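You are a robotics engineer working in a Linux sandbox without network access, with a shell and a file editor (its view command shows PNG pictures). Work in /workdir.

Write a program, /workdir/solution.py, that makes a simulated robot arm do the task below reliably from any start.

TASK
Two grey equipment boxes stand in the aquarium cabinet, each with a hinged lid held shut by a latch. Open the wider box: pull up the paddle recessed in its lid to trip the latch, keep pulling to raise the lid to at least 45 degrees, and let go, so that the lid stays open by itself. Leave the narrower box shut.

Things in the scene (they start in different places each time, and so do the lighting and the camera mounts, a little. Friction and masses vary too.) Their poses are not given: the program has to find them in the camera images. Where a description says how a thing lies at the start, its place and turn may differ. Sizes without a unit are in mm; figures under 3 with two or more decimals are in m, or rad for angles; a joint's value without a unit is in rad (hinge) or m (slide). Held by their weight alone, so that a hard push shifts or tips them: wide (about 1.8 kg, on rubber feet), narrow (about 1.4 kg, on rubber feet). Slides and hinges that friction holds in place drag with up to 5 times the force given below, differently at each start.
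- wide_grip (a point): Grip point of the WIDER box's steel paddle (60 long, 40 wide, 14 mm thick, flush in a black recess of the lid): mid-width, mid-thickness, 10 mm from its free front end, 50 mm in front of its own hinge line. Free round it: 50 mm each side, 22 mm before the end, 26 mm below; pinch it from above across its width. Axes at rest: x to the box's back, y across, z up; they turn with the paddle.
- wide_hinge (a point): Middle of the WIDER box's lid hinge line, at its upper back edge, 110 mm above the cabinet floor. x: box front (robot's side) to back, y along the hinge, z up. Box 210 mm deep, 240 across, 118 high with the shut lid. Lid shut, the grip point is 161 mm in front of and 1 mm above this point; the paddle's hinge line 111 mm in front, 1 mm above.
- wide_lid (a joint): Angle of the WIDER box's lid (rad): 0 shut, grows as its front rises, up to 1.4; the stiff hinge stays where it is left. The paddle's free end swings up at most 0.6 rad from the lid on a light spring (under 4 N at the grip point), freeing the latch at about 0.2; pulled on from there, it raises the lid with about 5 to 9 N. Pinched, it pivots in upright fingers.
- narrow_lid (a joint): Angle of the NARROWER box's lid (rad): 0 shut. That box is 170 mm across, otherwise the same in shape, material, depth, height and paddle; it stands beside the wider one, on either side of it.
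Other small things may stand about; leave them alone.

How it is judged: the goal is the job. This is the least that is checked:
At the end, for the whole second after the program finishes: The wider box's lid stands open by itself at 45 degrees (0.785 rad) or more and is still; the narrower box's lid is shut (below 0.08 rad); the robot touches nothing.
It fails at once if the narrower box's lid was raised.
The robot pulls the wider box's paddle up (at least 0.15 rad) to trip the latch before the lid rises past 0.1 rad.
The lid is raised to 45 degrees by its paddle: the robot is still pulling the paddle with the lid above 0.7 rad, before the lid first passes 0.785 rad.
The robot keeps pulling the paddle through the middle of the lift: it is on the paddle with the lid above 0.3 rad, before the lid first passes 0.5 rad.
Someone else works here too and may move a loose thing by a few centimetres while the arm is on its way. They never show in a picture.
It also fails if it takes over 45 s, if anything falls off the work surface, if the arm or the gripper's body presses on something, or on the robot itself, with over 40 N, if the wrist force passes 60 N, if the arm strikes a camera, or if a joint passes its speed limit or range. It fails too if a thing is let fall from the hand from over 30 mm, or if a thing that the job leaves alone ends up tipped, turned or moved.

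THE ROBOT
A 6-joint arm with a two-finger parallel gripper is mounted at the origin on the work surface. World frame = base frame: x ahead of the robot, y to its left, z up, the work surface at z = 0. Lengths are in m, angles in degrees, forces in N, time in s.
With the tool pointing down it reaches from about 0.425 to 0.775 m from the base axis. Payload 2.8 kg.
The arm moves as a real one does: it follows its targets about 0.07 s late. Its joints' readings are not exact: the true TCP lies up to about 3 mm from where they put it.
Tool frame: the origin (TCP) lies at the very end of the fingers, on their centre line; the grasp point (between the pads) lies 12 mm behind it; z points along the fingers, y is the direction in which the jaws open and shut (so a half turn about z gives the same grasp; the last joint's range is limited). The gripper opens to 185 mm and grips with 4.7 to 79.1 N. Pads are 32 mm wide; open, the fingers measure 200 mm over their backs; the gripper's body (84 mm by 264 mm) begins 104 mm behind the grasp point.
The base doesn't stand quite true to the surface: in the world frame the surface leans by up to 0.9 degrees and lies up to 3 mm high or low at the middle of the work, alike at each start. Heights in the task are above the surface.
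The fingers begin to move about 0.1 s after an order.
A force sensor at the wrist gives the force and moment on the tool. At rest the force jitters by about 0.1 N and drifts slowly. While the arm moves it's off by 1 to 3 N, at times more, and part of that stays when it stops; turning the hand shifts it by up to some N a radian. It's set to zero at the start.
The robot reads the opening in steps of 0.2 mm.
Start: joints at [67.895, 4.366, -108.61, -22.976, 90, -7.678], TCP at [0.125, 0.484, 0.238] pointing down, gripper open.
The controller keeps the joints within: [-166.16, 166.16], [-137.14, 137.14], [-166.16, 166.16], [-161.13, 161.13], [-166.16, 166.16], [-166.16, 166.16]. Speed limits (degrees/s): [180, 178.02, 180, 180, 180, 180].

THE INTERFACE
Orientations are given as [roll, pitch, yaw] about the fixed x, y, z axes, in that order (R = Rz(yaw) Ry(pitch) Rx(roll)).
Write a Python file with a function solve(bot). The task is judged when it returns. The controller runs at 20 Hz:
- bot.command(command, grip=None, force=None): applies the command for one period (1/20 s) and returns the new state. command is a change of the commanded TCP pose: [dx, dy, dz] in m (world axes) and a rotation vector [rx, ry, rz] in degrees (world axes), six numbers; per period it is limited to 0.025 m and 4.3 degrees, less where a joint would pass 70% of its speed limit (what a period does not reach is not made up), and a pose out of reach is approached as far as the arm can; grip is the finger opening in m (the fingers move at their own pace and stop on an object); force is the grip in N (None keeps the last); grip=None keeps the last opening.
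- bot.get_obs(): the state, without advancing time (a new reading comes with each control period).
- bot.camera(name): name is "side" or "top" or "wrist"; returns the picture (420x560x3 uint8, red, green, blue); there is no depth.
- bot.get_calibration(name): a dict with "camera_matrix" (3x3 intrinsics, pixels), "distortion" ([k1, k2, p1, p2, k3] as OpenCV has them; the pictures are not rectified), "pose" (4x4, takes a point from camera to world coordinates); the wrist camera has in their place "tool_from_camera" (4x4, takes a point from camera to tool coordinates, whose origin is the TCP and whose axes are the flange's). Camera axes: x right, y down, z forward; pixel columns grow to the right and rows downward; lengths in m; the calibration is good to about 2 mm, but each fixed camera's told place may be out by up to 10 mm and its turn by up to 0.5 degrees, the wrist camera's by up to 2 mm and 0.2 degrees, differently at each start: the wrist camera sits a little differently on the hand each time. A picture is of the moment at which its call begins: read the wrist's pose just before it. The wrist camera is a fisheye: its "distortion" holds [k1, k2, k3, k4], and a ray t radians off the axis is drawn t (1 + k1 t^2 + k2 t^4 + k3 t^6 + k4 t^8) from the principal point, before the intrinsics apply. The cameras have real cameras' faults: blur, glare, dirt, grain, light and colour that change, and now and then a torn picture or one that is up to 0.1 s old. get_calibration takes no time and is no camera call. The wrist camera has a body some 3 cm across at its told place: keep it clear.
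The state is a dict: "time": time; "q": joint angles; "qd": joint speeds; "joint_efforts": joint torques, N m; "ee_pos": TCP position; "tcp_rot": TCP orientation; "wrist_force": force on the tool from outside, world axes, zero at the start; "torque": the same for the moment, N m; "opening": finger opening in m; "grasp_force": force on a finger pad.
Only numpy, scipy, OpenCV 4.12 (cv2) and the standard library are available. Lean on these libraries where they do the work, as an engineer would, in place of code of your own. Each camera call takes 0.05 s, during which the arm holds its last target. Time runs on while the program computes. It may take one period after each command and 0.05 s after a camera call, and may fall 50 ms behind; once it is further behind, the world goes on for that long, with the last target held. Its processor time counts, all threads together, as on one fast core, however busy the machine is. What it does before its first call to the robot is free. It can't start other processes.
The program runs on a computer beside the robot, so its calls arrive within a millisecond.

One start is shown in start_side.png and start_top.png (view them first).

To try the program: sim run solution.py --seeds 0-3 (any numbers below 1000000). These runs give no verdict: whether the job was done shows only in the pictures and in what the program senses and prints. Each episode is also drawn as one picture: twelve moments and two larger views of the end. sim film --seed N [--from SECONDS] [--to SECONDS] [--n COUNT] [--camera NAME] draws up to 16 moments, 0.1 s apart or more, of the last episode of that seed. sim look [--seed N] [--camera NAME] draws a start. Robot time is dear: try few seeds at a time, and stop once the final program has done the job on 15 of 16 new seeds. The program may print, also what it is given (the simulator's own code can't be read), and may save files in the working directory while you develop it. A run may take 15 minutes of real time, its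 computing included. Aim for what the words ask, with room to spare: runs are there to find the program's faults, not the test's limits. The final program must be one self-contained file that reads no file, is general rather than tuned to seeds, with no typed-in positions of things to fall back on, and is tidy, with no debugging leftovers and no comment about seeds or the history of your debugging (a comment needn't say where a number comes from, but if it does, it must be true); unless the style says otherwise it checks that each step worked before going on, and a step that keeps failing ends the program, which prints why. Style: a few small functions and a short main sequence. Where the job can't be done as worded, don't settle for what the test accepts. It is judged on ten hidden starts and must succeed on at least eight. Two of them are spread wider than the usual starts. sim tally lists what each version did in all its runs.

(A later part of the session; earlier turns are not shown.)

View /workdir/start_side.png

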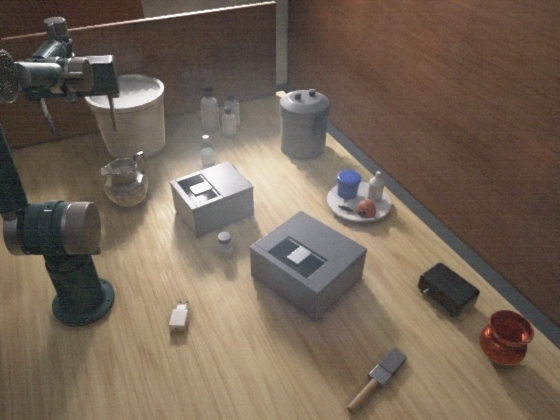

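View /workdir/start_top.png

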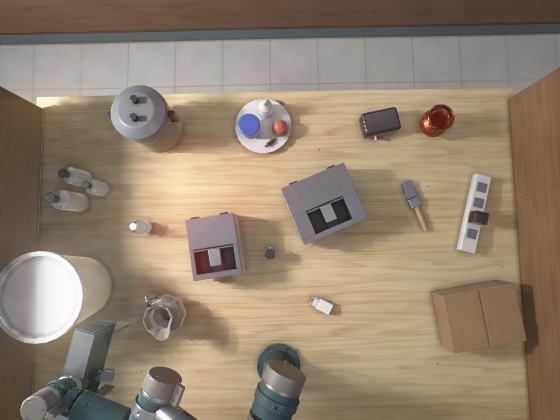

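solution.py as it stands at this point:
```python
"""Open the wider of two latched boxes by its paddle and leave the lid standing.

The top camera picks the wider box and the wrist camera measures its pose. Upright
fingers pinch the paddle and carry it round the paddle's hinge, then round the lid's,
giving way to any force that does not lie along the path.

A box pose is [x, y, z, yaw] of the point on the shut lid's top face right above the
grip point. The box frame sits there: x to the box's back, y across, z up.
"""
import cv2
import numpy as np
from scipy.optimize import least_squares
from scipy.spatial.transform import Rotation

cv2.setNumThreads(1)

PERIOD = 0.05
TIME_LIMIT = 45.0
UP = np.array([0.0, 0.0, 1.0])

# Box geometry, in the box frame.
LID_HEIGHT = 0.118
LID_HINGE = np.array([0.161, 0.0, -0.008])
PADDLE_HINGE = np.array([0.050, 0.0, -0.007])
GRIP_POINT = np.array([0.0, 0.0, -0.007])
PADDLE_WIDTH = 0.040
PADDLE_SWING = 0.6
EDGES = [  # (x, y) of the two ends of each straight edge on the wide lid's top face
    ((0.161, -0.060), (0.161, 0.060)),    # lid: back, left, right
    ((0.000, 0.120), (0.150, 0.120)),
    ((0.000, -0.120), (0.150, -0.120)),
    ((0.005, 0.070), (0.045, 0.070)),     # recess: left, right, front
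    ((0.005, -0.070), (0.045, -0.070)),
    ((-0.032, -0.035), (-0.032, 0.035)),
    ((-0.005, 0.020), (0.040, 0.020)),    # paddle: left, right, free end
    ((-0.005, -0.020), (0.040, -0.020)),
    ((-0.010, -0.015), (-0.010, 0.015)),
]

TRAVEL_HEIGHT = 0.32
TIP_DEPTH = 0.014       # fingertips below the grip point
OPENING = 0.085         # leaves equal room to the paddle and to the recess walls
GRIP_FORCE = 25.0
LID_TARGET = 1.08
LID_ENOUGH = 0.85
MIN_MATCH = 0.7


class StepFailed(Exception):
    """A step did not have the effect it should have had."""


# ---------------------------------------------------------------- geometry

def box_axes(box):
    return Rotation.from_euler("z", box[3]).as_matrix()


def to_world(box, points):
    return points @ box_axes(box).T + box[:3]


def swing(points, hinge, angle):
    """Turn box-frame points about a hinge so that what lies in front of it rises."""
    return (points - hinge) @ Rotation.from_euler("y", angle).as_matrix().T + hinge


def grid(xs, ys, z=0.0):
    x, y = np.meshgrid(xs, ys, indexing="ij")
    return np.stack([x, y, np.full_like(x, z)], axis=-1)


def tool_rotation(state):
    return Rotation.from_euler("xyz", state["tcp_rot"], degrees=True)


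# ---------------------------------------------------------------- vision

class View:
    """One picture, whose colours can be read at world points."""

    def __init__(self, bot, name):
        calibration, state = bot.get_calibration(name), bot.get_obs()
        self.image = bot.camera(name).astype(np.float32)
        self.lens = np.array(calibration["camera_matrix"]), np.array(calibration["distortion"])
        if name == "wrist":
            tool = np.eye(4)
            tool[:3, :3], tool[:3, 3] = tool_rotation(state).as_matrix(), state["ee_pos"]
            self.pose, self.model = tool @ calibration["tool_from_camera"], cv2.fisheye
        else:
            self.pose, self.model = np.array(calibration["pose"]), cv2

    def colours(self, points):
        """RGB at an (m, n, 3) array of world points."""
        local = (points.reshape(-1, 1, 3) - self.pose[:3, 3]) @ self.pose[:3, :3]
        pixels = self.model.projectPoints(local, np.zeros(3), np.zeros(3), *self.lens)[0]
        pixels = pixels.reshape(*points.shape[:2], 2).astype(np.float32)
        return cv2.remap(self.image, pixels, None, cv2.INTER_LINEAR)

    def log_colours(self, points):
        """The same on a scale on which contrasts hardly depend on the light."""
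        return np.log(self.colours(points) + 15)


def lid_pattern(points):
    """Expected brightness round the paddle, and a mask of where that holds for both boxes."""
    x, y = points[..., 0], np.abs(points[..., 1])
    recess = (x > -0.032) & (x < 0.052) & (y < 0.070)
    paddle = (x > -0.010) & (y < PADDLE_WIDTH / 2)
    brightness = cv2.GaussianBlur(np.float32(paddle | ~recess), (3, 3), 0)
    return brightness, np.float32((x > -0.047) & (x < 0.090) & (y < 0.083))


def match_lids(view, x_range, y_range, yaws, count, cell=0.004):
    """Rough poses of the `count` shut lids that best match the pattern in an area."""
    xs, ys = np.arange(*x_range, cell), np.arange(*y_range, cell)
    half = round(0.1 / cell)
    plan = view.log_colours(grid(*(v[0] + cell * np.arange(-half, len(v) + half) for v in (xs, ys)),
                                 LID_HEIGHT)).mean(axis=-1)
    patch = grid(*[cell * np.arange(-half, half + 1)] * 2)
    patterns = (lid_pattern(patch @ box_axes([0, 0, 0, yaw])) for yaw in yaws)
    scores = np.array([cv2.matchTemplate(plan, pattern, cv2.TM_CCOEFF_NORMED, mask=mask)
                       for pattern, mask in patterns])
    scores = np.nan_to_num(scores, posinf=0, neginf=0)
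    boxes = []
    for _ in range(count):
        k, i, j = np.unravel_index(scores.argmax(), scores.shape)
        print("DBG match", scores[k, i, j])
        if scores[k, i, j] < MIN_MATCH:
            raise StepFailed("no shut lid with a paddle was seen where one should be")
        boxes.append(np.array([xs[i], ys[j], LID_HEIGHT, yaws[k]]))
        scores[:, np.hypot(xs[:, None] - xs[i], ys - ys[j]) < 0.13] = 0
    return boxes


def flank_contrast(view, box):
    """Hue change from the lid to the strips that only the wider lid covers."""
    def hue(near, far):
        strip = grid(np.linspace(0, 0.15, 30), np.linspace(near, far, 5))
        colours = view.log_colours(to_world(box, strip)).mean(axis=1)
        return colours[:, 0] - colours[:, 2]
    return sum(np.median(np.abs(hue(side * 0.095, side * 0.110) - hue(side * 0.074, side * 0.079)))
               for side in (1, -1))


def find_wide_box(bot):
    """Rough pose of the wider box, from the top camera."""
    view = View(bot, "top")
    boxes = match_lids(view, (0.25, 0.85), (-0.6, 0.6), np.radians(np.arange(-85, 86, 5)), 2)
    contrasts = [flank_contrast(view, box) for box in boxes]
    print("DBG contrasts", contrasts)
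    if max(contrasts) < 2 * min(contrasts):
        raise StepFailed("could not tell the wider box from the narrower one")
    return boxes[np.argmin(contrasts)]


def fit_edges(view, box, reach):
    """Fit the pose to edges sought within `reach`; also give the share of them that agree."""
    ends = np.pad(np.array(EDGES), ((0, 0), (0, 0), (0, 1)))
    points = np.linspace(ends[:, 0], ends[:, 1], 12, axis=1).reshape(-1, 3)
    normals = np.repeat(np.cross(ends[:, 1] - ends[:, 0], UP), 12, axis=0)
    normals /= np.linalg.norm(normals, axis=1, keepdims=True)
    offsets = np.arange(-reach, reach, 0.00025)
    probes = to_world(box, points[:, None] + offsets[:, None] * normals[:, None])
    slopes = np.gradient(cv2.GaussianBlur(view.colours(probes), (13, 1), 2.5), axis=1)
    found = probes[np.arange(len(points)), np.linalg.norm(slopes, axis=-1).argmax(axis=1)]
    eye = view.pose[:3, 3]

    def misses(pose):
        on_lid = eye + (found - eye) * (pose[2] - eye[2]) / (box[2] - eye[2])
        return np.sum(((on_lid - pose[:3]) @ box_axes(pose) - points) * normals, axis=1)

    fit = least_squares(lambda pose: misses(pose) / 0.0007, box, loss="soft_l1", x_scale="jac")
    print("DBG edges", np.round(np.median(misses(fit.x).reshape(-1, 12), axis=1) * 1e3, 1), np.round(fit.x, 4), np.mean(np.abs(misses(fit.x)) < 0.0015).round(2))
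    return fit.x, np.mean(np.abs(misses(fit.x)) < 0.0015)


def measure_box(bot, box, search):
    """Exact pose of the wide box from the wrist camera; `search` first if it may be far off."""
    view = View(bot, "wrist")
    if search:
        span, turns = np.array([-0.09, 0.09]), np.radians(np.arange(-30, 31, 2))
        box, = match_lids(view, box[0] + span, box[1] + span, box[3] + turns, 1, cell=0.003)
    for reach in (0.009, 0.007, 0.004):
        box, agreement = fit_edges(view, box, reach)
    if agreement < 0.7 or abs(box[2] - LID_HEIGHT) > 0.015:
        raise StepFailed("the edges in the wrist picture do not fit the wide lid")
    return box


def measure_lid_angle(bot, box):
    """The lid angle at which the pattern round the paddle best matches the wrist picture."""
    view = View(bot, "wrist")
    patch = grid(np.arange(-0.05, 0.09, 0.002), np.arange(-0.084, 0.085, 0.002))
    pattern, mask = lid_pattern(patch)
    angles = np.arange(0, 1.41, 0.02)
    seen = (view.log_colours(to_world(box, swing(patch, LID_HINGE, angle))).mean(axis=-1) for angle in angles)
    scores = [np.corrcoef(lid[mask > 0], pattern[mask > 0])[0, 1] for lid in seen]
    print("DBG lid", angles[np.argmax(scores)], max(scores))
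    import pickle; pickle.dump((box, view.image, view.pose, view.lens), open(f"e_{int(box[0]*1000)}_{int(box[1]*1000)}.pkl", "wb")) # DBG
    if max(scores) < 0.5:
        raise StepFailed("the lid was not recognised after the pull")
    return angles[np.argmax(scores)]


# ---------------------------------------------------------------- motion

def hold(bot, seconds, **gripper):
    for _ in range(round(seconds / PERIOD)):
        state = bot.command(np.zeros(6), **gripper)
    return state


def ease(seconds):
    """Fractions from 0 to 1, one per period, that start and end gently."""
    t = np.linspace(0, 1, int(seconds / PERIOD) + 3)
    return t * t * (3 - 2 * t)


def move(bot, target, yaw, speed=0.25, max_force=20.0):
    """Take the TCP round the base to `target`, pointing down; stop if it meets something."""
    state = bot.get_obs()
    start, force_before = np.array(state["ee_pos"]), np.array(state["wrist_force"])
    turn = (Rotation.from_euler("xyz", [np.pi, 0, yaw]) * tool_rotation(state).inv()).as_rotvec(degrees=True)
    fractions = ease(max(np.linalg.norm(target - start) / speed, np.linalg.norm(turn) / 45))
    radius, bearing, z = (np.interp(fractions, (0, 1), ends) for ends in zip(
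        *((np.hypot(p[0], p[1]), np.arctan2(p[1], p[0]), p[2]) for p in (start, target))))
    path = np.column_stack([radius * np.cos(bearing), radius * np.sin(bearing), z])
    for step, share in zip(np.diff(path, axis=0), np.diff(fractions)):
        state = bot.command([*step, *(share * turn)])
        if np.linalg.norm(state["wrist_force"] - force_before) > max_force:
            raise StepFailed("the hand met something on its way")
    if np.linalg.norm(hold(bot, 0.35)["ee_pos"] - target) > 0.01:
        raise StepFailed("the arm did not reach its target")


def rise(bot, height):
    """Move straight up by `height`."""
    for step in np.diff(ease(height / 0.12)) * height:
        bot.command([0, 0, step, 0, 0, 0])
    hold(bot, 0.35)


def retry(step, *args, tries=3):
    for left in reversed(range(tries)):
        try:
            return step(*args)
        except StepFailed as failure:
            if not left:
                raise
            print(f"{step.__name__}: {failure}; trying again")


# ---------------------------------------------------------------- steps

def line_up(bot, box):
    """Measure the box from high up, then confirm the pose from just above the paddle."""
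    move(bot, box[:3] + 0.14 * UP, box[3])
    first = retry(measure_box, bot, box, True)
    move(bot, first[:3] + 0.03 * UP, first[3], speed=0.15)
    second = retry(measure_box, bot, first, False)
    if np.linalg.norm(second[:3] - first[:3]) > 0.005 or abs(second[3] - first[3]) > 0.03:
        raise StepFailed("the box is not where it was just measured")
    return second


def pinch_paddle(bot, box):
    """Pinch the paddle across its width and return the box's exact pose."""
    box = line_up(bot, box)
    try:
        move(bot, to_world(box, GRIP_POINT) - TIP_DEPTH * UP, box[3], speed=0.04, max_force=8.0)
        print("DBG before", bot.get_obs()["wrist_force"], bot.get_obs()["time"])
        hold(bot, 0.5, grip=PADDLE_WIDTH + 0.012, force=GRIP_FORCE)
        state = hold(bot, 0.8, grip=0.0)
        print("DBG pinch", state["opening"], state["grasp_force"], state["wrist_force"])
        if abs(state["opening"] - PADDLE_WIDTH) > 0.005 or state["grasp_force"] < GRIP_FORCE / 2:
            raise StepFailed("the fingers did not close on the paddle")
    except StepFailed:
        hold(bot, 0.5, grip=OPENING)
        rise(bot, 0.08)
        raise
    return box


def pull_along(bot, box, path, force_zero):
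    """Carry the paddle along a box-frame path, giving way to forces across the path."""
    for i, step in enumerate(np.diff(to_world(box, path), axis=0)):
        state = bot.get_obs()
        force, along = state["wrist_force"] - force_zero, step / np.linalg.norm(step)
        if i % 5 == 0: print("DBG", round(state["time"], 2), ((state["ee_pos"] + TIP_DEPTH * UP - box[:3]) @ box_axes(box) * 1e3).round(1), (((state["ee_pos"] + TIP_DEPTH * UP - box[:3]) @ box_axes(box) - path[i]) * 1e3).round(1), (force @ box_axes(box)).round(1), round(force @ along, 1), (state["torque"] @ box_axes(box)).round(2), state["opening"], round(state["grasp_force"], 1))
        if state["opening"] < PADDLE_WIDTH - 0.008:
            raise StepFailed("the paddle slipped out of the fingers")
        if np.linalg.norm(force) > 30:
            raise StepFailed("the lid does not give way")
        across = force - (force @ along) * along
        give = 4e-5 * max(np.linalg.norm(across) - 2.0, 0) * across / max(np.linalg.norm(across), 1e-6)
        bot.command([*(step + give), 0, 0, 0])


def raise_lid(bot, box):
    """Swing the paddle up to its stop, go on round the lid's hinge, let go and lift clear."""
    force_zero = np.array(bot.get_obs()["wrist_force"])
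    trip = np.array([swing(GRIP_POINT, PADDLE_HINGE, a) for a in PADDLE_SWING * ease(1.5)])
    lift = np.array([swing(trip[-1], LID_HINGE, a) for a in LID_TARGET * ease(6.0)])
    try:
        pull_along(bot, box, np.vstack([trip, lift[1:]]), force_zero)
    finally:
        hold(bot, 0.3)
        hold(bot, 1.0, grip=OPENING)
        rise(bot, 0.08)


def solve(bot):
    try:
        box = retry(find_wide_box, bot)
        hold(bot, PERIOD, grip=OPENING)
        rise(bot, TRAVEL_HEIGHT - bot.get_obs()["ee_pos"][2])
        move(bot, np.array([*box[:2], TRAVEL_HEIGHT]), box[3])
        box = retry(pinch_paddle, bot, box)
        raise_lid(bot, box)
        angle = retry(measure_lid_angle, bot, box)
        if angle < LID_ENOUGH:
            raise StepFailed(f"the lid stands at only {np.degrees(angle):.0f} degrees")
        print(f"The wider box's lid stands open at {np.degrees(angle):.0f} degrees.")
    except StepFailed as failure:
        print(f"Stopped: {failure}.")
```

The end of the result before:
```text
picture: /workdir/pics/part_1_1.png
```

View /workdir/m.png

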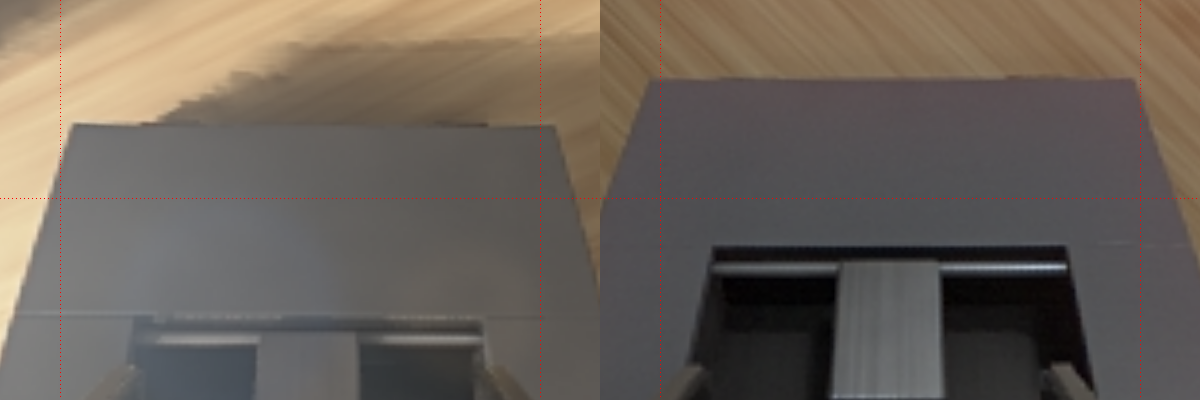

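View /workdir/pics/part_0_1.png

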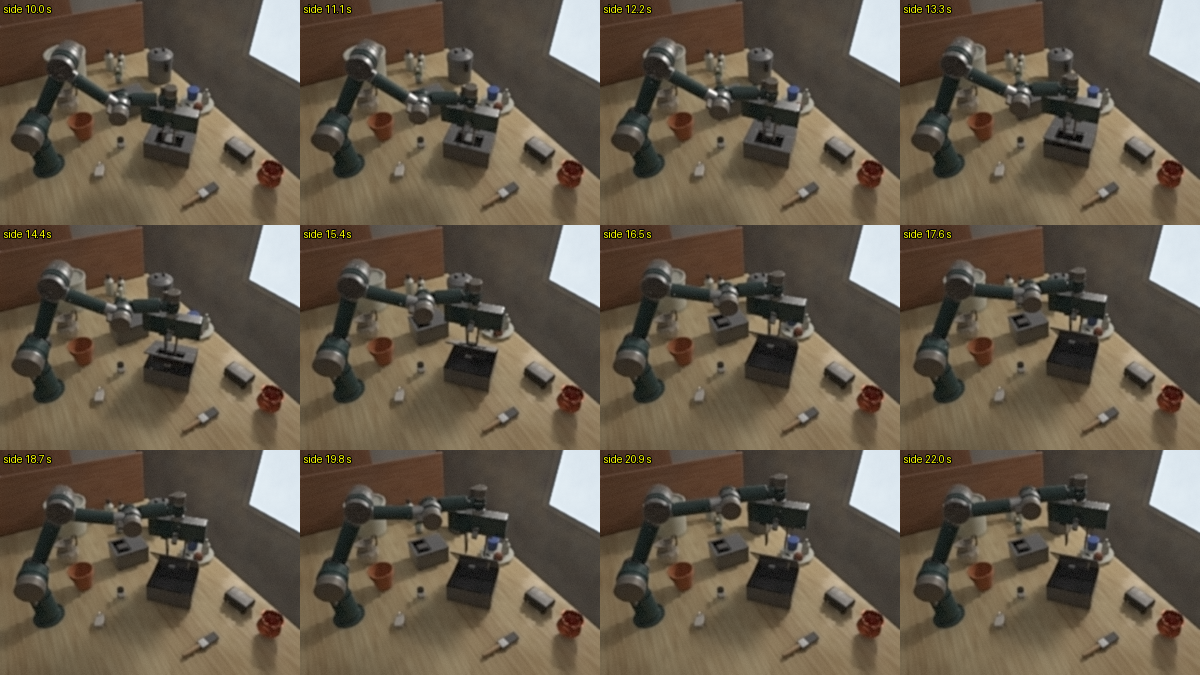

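```bash
cd /workdir; rm e_*.pkl; cat > tail.py <<'E'

import pickle
GRIP_FORCE = 10.0
LID_TARGET = 1.0
def pinch_paddle(bot, box):
    box = line_up(bot, box)
    move(bot, to_world(box, GRIP_POINT) - TIP_DEPTH * UP, box[3], speed=0.04, max_force=8.0)
    s = hold(bot, 0.5, grip=PADDLE_WIDTH + 0.012, force=GRIP_FORCE)
    global Z; Z = s["wrist_force"].copy(), s["torque"].copy()
    state = hold(bot, 0.8, grip=0.0)
    return box
def raise_lid(bot, box):
    trip = np.array([swing(GRIP_POINT, PADDLE_HINGE, a) for a in PADDLE_SWING * ease(1.5)])
    lift = np.array([swing(trip[-1], LID_HINGE, a) for a in LID_TARGET * ease(6.0)])
    path = np.vstack([trip, lift[1:]]); R = box_axes(box); log=[]
    def rec(p):
        s = bot.get_obs(); v = View(bot, "wrist")
        log.append((s["time"], (s["ee_pos"] + TIP_DEPTH * UP - box[:3]) @ R, p, (s["wrist_force"]-Z[0]) @ R, (s["torque"]-Z[1]) @ R, s["opening"], v.image.astype("u1"), v.pose, v.lens))
    for i, step in enumerate(np.diff(to_world(box, path), axis=0)):
        if i % 8 == 0: rec(path[i])
        bot.command([*step, 0, 0, 0])
    hold(bot, 0.3); rec(path[-1])
    hold(bot, 1.0, grip=OPENING); rec(path[-1])
    rise(bot, 0.08); rec(path[-1])
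    pickle.dump((box, log), open(f"l_{int(box[0]*1000)}_{int(box[1]*1000)}.pkl", "wb"))
E
cat solution.py tail.py | grep -v 'print("DBG edges' > exp.py
cat > ana.py <<'E'
from solution import *
import pickle,glob,sys
np.set_printoptions(precision=1,suppress=True,linewidth=200)
E2=[((0.161,-0.05),(0.161,0.05)),((0.0,.12),(.15,.12)),((0,-.12),(.15,-.12)),((.055,-.065),(.055,-.03)),((.055,.03),(.055,.065))]
ends=np.pad(np.array(E2),((0,0),(0,0),(0,1)))
pts=np.linspace(ends[:,0],ends[:,1],16,axis=1).reshape(-1,3)
nr=np.repeat(np.cross(ends[:,1]-ends[:,0],UP),16,axis=0);nr/=np.linalg.norm(nr,axis=1,keepdims=True)
def W(box,p,P): return to_world(box,(swing(P,LID_HINGE,p[3])-LID_HINGE)@box_axes([0,0,0,p[2]]).T+LID_HINGE+[p[0],p[1],0])
def fit(v,box,p,reach):
    off=np.arange(-reach,reach,.00025)
    pr=W(box,p,pts[:,None]+off[:,None]*nr[:,None])
    sl=np.gradient(cv2.GaussianBlur(v.colours(pr),(13,1),2.5),axis=1)
    f=pr[np.arange(len(pts)),np.linalg.norm(sl,axis=-1).argmax(1)];eye=v.pose[:3,3]
    def r(p):
        a=W(box,p,pts);b=W(box,p,pts+np.cross(nr,UP));n=np.cross(a-eye,b-eye);n/=np.linalg.norm(n,axis=1,keepdims=True)
        return ((f-eye)*n).sum(1)/.0007
    return least_squares(r,p,loss='soft_l1',x_scale='jac').x
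for f in sorted(glob.glob('l_*.pkl')):
    box,log=pickle.load(open(f,'rb'));print(f,box[3]);p=np.zeros(4);ims=[];dp=0*p
    for t,pos,cmd,F,M,op,im,pose,lens in log:
        v=View.__new__(View);v.image=im.astype('f4');v.pose=pose;v.lens=lens;v.model=cv2.fisheye
        p0=p.copy();p=p+dp*.7
        for r in (.012,.008,.005,.004): p=fit(v,box,p,r)
        dp=p-p0
        g=swing(pos-[p[0],p[1],0],LID_HINGE,-p[3])-PADDLE_HINGE
        print(f'{t:5.2f}',pos*1e3,(pos-cmd)*1e3,'F',F,f'My {M[1]:.2f} Mp {M[1]+.27*F[0]:.2f} shift',p[:2]*1e3,f'yaw {p[2]:.3f} lid {p[3]:.2f} pad {np.arctan2(g[2],-g[0]):.2f} len {np.hypot(g[0],g[2])*1e3:.1f} op {op*1e3:.1f}')
        ims.append(cv2.resize(im[70:310,160:400],None,fx=1.4,fy=1.4))
    ims=ims[1::2][:10]
    cv2.imwrite(f[:-4]+'.png',np.vstack([np.hstack(ims[:5]),np.hstack(ims[5:])])[...,::-1])
E
sim run exp.py --seeds 1-2; python3 ana.py
```

```text
seed 1: ran (22.97 s, 0.47 s of it while the program computed)
  peaks (forces smoothed over 0.04 s; joint_speed as a share of its limit): {'wrist_N': 13.06, 'joint_speed': 0.31}
  printed:
    DBG match 0.9212776
    DBG match 0.8909187
    DBG contrasts [np.float32(0.6536987), np.float32(0.014574051)]
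    DBG match 0.87743396
    DBG lid 0.9 0.6122631184616634
    The wider box's lid stands open at 52 degrees.
seed 2: ran (21.86 s, 0.46 s of it while the program computed)
  peaks (forces smoothed over 0.04 s; joint_speed as a share of its limit): {'wrist_N': 11.85, 'joint_speed': 0.31}
  printed:
    DBG match 0.91084915
    DBG match 0.903817
    DBG contrasts [np.float32(0.6368563), np.float32(0.024496078)]
    DBG match 0.815565
    DBG lid 0.62 0.750010909203802
    Stopped: the lid stands at only 36 degrees.
seed 1 drawn, picture: /workdir/pics/film_7_1.png
seed 2 drawn, picture: /workdir/pics/film_7_2.png
2 run
l_521_283.pkl -0.4407711876352012
 9.26 [-0.2 -0.8 -8.7] [-0.2 -0.8 -1.7] F [-4.5  3.  -0.8] My 1.09 Mp -0.11 shift [-0.1 -0.4] yaw 0.008 lid 0.00 pad -0.04 len 50.2 op 40.0
 9.71 [-0.7 -2.  -8.1] [-0.9 -2.  -5.8] F [ 4.1  8.3 -2.1] My -0.83 Mp 0.28 shift [-0.5 -1.3] yaw 0.010 lid 0.00 pad -0.03 len 50.2 op 40.0
10.16 [-0.9 -3.1 -0.6] [-3.1 -3.1 -8.3] F [ 0.2  7.2 -5.4] My 0.11 Mp 0.15 shift [-0.9 -2.1] yaw 0.012 lid 0.00 pad 0.12 len 50.3 op 40.0
10.61 [ 1.7 -3.2  8.4] [-4.6 -3.2 -8.8] F [-4.6  5.8 -5.3] My 1.31 Mp 0.07 shift [-1.1 -2.5] yaw 0.010 lid 0.00 pad 0.31 len 49.6 op 40.2
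11.06 [ 4.1 -3.3 13. ] [-4.6 -3.3 -8.2] F [-6.   4.1 -5.1] My 1.68 Mp 0.07 shift [-0.6 -2.7] yaw 0.011 lid 0.00 pad 0.41 len 49.3 op 40.2
11.51 [ 4.8 -3.4 14.4] [-4.3 -3.4 -8.7] F [-3.2  5.9 -7. ] My 0.99 Mp 0.11 shift [-7.9 -3.6] yaw 0.001 lid 0.00 pad 0.52 len 43.0 op 40.2
11.96 [ 6.9 -4.  19. ] [-3.4 -4.  -9.3] F [ 2.1  4.5 -9.4] My -0.33 Mp 0.24 shift [-1.4 -4.1] yaw 0.002 lid 0.00 pad 0.55 len 49.0 op 40.2
12.41 [11.7 -2.3 32.2] [-0.8 -2.3 -4.3] F [-3.2 -2.9 -8.9] My 0.88 Mp 0.02 shift [ 0.2 -2.8] yaw 0.006 lid 0.08 pad 0.59 len 49.6 op 40.0
12.86 [15.5 -1.7 43.1] [-0.4 -1.7 -3.5] F [-2.5 -3.7 -9.2] My 0.72 Mp 0.03 shift [ 0.4 -2.7] yaw 0.003 lid 0.14 pad 0.61 len 49.8 op 40.0
13.31 [20.  -1.3 54.8] [-0.8 -1.3 -3.5] F [ -0.9  -2.5 -10.1] My 0.35 Mp 0.09 shift [ 0.4 -2.2] yaw 0.004 lid 0.22 pad 0.63 len 50.2 op 40.0
13.76 [26.  -1.1 67.1] [-1.4 -1.1 -3.5] F [-1.8 -2.7 -9.9] My 0.64 Mp 0.14 shift [-6.4  0.1] yaw 0.025 lid 0.32 pad 0.71 len 45.8 op 40.0
14.21 [33.8 -0.9 79.7] [-1.7 -0.9 -3.4] F [-3.9 -2.3 -8.7] My 1.03 Mp -0.03 shift [ 0.7 -2.2] yaw 0.001 lid 0.39 pad 0.67 len 51.7 op 40.0
14.66 [43.4 -0.8 92.3] [-1.7 -0.8 -2.7] F [-3.4 -0.1 -8.6] My 0.95 Mp 0.02 shift [ 1.5 -2.1] yaw 0.000 lid 0.48 pad 0.69 len 52.8 op 40.0
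15.11 [ 53.8  -0.7 104.2] [-1.8 -0.7 -1.5] F [-5.9  0.1 -7.3] My 1.36 Mp -0.24 shift [ 1.3 -1.8] yaw 0.002 lid 0.58 pad 0.69 len 53.4 op 40.0
15.56 [ 64.3  -0.6 112.7] [-2.3 -0.6 -2.3] F [-5.5  0.1 -7.1] My 1.32 Mp -0.17 shift [-8.3  0.9] yaw 0.026 lid 0.70 pad 0.79 len 48.8 op 40.0
16.01 [ 75.   -0.5 120.3] [-2.3 -0.5 -2.1] F [-5.1  0.5 -6.9] My 1.34 Mp -0.05 shift [-9.5  2.1] yaw 0.037 lid 0.79 pad 0.79 len 48.5 op 40.0
16.46 [ 84.8  -0.5 126.2] [-2.1 -0.5 -2. ] F [-5.3  1.3 -7.4] My 1.36 Mp -0.08 shift [-9.3  2.8] yaw 0.042 lid 0.87 pad 0.78 len 48.7 op 40.0
16.91 [ 93.1  -0.5 130.5] [-1.8 -0.5 -1.8] F [-5.1  1.3 -6.6] My 1.35 Mp -0.02 shift [-9.3  2.2] yaw 0.034 lid 0.92 pad 0.80 len 49.8 op 40.0
17.36 [ 99.2  -0.5 133.3] [-1.4 -0.5 -1.5] F [-5.5  2.  -7.1] My 1.34 Mp -0.16 shift [-6.4 -0.1] yaw 0.016 lid 0.95 pad 0.78 len 50.8 op 40.0
17.81 [102.3  -0.4 134.6] [-0.9 -0.4 -1.3] F [-5.3  1.9 -7.4] My 1.32 Mp -0.10 shift [-9.   2.7] yaw 0.040 lid 0.99 pad 0.79 len 50.3 op 40.0
18.26 [102.6  -0.4 134.7] [-0.7 -0.4 -1.3] F [-5.3  1.9 -7.2] My 1.36 Mp -0.07 shift [-9.6  2.2] yaw 0.038 lid 1.00 pad 0.78 len 49.7 op 40.0
19.31 [104.7  -1.5 135.4] [ 1.4 -1.5 -0.5] F [0.  0.1 0.1] My 0.01 Mp 0.02 shift [-0.4 -2.1] yaw -0.004 lid 0.75 pad 1.17 len 71.3 op 85.1
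20.46 [103.9  -2.2 212.8] [ 0.6 -2.2 76.9] F [-0.1  0.1  0.1] My 0.01 Mp -0.01 shift [-1.1 -0.7] yaw 0.053 lid 0.62 pad 1.16 len 159.1 op 85.1
l_572_-236.pkl 0.7643280545808542
10.38 [-0.5  0.2 -8.5] [-0.5  0.2 -1.5] F [ 0.4 -2.  -1.5] My -0.10 Mp 0.01 shift [-1.4 -0.9] yaw -0.019 lid 0.01 pad -0.06 len 49.2 op 40.0
10.82 [-1.   1.6 -8. ] [-1.2  1.6 -5.6] F [ 2.8 -7.9 -3. ] My -0.55 Mp 0.22 shift [-1.9  0.3] yaw -0.020 lid 0.01 pad -0.06 len 49.3 op 40.0
11.28 [-1.1  2.5  0.1] [-3.3  2.5 -7.7] F [ 3.3 -5.  -5.2] My -0.63 Mp 0.25 shift [-2.1  0.9] yaw -0.021 lid 0.01 pad 0.11 len 49.4 op 40.0
11.72 [ 3.2  2.  12.1] [-3.1  2.  -5.1] F [-6.   3.7 -4.1] My 1.53 Mp -0.08 shift [-2.   0.8] yaw -0.021 lid 0.01 pad 0.37 len 48.3 op 40.0
12.18 [ 6.4  2.  17.3] [-2.4  2.  -4. ] F [-5.9  3.3 -4.7] My 1.53 Mp -0.06 shift [-1.8  0.9] yaw -0.021 lid 0.02 pad 0.48 len 47.6 op 40.0
12.62 [ 7.4  2.  19. ] [-1.7  2.  -4.1] F [-3.1  4.5 -5.9] My 0.95 Mp 0.10 shift [-2.   0.8] yaw -0.021 lid 0.01 pad 0.53 len 47.4 op 40.0
13.07 [ 9.5  1.3 24.9] [-0.8  1.3 -3.4] F [ -1.1   3.  -10.9] My 0.45 Mp 0.17 shift [-1.8  0.4] yaw -0.019 lid 0.04 pad 0.58 len 47.6 op 40.0
13.53 [11.7  0.8 33.4] [-0.8  0.8 -3. ] F [ -0.8   3.1 -11.5] My 0.37 Mp 0.17 shift [-1.8  0.2] yaw -0.017 lid 0.09 pad 0.60 len 48.0 op 40.0
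13.97 [14.8  0.5 43.6] [-1.1  0.5 -3.1] F [ -0.8   1.6 -11.2] My 0.39 Mp 0.16 shift [-2.5 -0.1] yaw -0.016 lid 0.15 pad 0.63 len 48.0 op 40.0
14.43 [19.4  0.4 55.1] [-1.4  0.4 -3.2] F [ -2.2   1.  -11.2] My 0.70 Mp 0.10 shift [-4.2  0.4] yaw -0.009 lid 0.23 pad 0.67 len 47.5 op 40.0
14.88 [25.7  0.4 67.5] [-1.7  0.4 -3.2] F [ -3.4   0.4 -10.3] My 0.95 Mp 0.04 shift [-5.6  1.2] yaw -0.001 lid 0.31 pad 0.71 len 47.1 op 40.0
15.32 [33.8  0.4 79.9] [-1.8  0.4 -3.2] F [ -3.4  -0.3 -10.8] My 0.94 Mp 0.02 shift [-1.2 -0.2] yaw -0.016 lid 0.38 pad 0.71 len 51.2 op 40.0
15.78 [43.1  0.5 91.8] [-2.   0.5 -3.2] F [ -3.4  -0.1 -11.1] My 0.95 Mp 0.03 shift [-0.6 -0.4] yaw -0.019 lid 0.46 pad 0.75 len 52.6 op 40.0
16.23 [ 53.6   0.5 103.6] [-2.   0.5 -2.1] F [ -3.7   0.4 -10.7] My 0.91 Mp -0.08 shift [-0.3 -1.4] yaw -0.031 lid 0.55 pad 0.78 len 54.3 op 40.0
16.68 [ 64.5   0.5 113.1] [-2.1  0.5 -1.8] F [ -3.9   0.7 -10.8] My 0.94 Mp -0.12 shift [ 1.  -1.4] yaw -0.032 lid 0.63 pad 0.80 len 55.9 op 40.0
17.12 [ 75.2   0.5 120. ] [-2.   0.5 -2.5] F [ -3.6   1.  -11. ] My 0.95 Mp -0.04 shift [-2.2  1.5] yaw -0.002 lid 0.72 pad 0.84 len 54.2 op 40.0
17.57 [ 85.3   0.6 125.9] [-1.7  0.6 -2.3] F [ -3.9   0.7 -11.5] My 0.95 Mp -0.10 shift [-2.2 -1.9] yaw -0.030 lid 0.79 pad 0.85 len 54.5 op 40.0
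18.02 [ 93.6   0.6 130.2] [-1.4  0.6 -2. ] F [ -3.8   0.5 -11.8] My 0.97 Mp -0.05 shift [-1.4  0.3] yaw -0.009 lid 0.86 pad 0.82 len 53.8 op 39.8
18.48 [ 99.6   0.6 133. ] [-1.   0.6 -1.8] F [ -4.3   0.6 -11.6] My 1.00 Mp -0.16 shift [-1.  -5.8] yaw -0.082 lid 0.94 pad 0.72 len 51.0 op 39.8
18.93 [102.7   0.6 134.3] [-0.5  0.6 -1.6] F [ -4.1   0.6 -11.8] My 1.00 Mp -0.11 shift [ 8.1 -3.4] yaw -0.054 lid 0.85 pad 0.82 len 58.5 op 39.8
19.38 [103.1   0.4 134.7] [-0.2  0.4 -1.2] F [ -4.5   0.6 -10.5] My 1.04 Mp -0.18 shift [10.5  1.9] yaw -0.008 lid 0.77 pad 0.96 len 65.2 op 39.8
20.43 [104.3  -0.6 136.8] [ 1.  -0.6  0.9] F [-0.  -0.1 -0.3] My -0.00 Mp -0.01 shift [6.4 1.3] yaw 0.001 lid 0.80 pad 0.99 len 66.3 op 85.1
21.57 [104.    0.  216.2] [ 0.7  0.  80.2] F [-0.   0.2 -0.1] My 0.01 Mp -0.00 shift [6.2 1.4] yaw -0.012 lid 0.68 pad 1.03 len 154.8 op 85.1
```

View /workdir/l_521_283.png

View /workdir/l_572_-236.png

```bash
cd /workdir; sim film --seed 2 --from 14 --to 21.5 --n 16 --camera side
```

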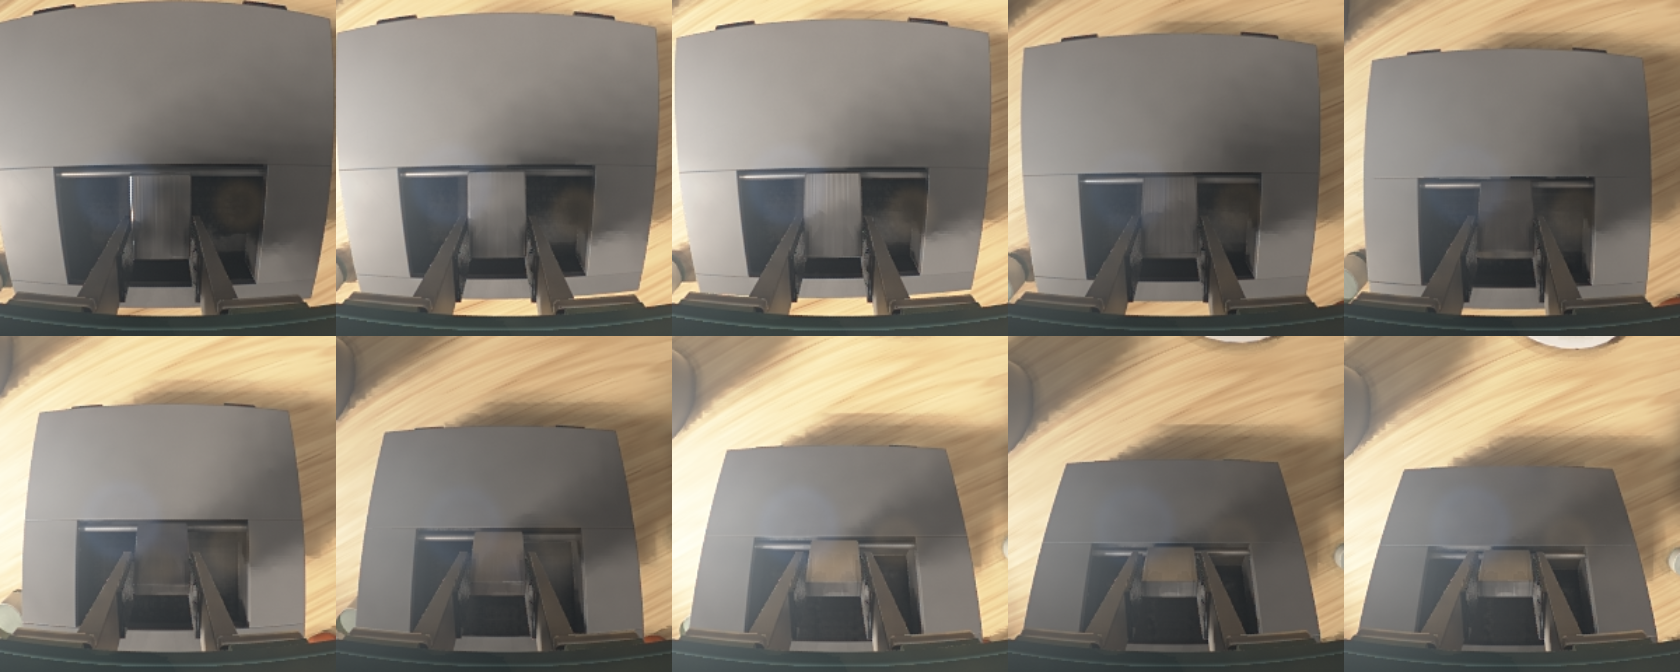

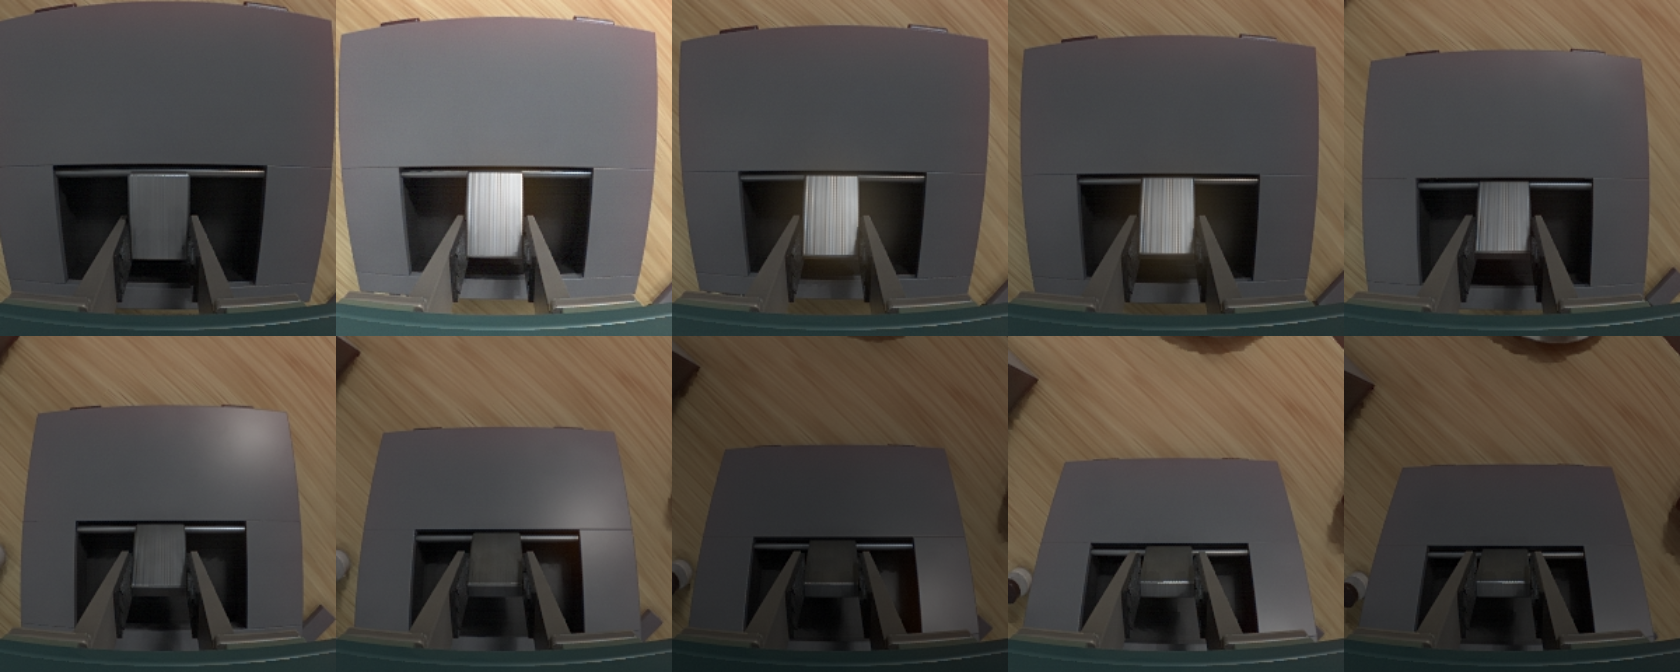

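```text
picture: /workdir/pics/part_2_2.png
```

View /workdir/pics/part_2_2.png

```bash
cd /workdir; cat > dev6.py <<'E'
from solution import *
import pickle,glob,sys
rows=[]
for f in sorted(glob.glob('l_*.pkl')):
    box,log=pickle.load(open(f,'rb'));r=[]
    for k in (10,13,16,-3,-2,-1):
        t,pos,cmd,F,M,op,im,pose,lens=log[k]
        v=View.__new__(View);v.image=im.astype('f4');v.pose=pose;v.lens=lens;v.model=cv2.fisheye
        o=v.colours(to_world(box,grid(np.linspace(.22,-.06,280),np.linspace(.16,-.16,320),-.004)))
        o=o*110/o.mean();o[59,::4]=(255,0,0); o[:,40][::4]=(255,0,0);o[:,280][::4]=(255,0,0)
        r.append(o)
    rows.append(np.hstack(r))
cv2.imwrite('m.png',np.clip(np.vstack(rows),0,255)[...,::-1].astype('u1'))
E
python3 dev6.py
```

View /workdir/m.png

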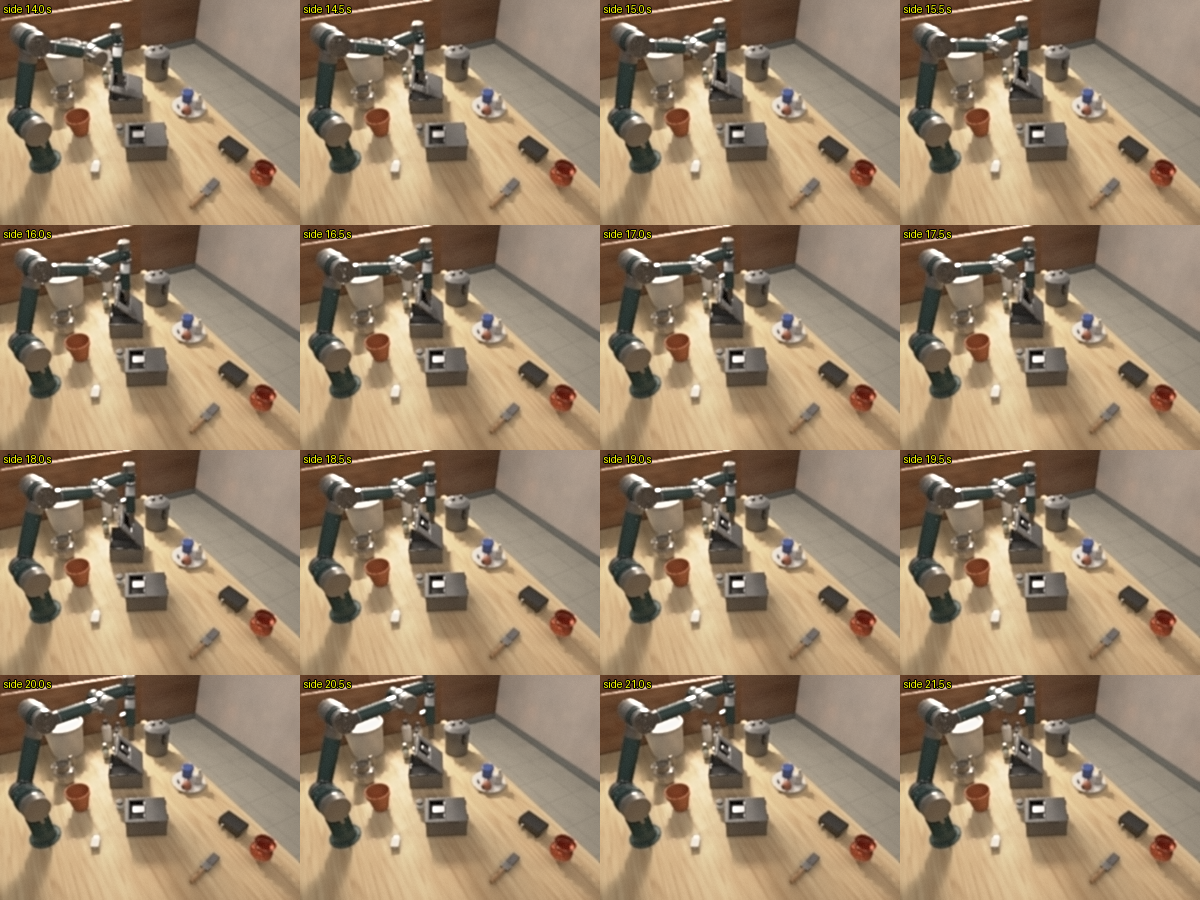

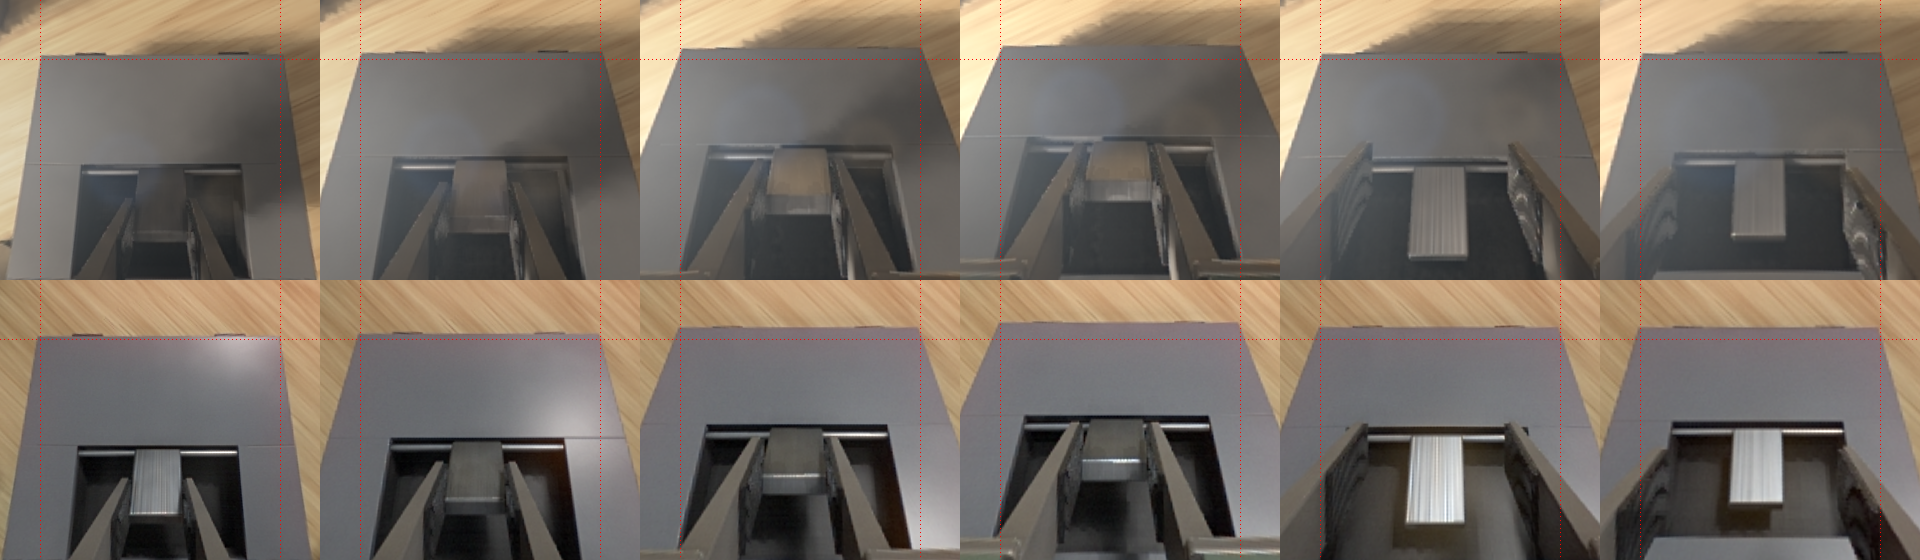

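```bash
cd /workdir; sim film --seed 2 --from 17.5 --to 20.5 --n 4 --camera side; python3 -c "
import cv2,numpy as np,glob
im=cv2.imread(sorted(glob.glob('pics/part_3_*'))[0]);print(im.shape)
w=im.shape[1]//4
cv2.imwrite('m.png',np.hstack([cv2.resize(im[40:130,i*w+90:i*w+170],None,fx=5,fy=5,interpolation=cv2.INTER_CUBIC) for i in range(4)]))"
```

View /workdir/m.png

```text
picture: /workdir/pics/part_3_2.png
(900, 1200, 3)
```

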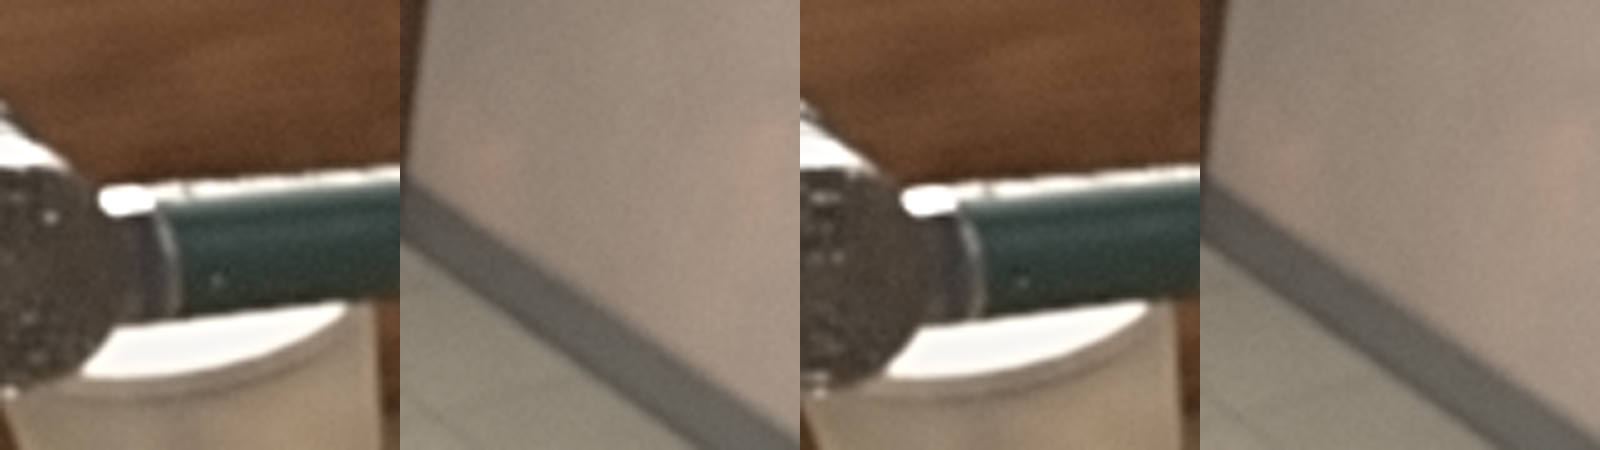

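View /workdir/pics/part_3_2.png

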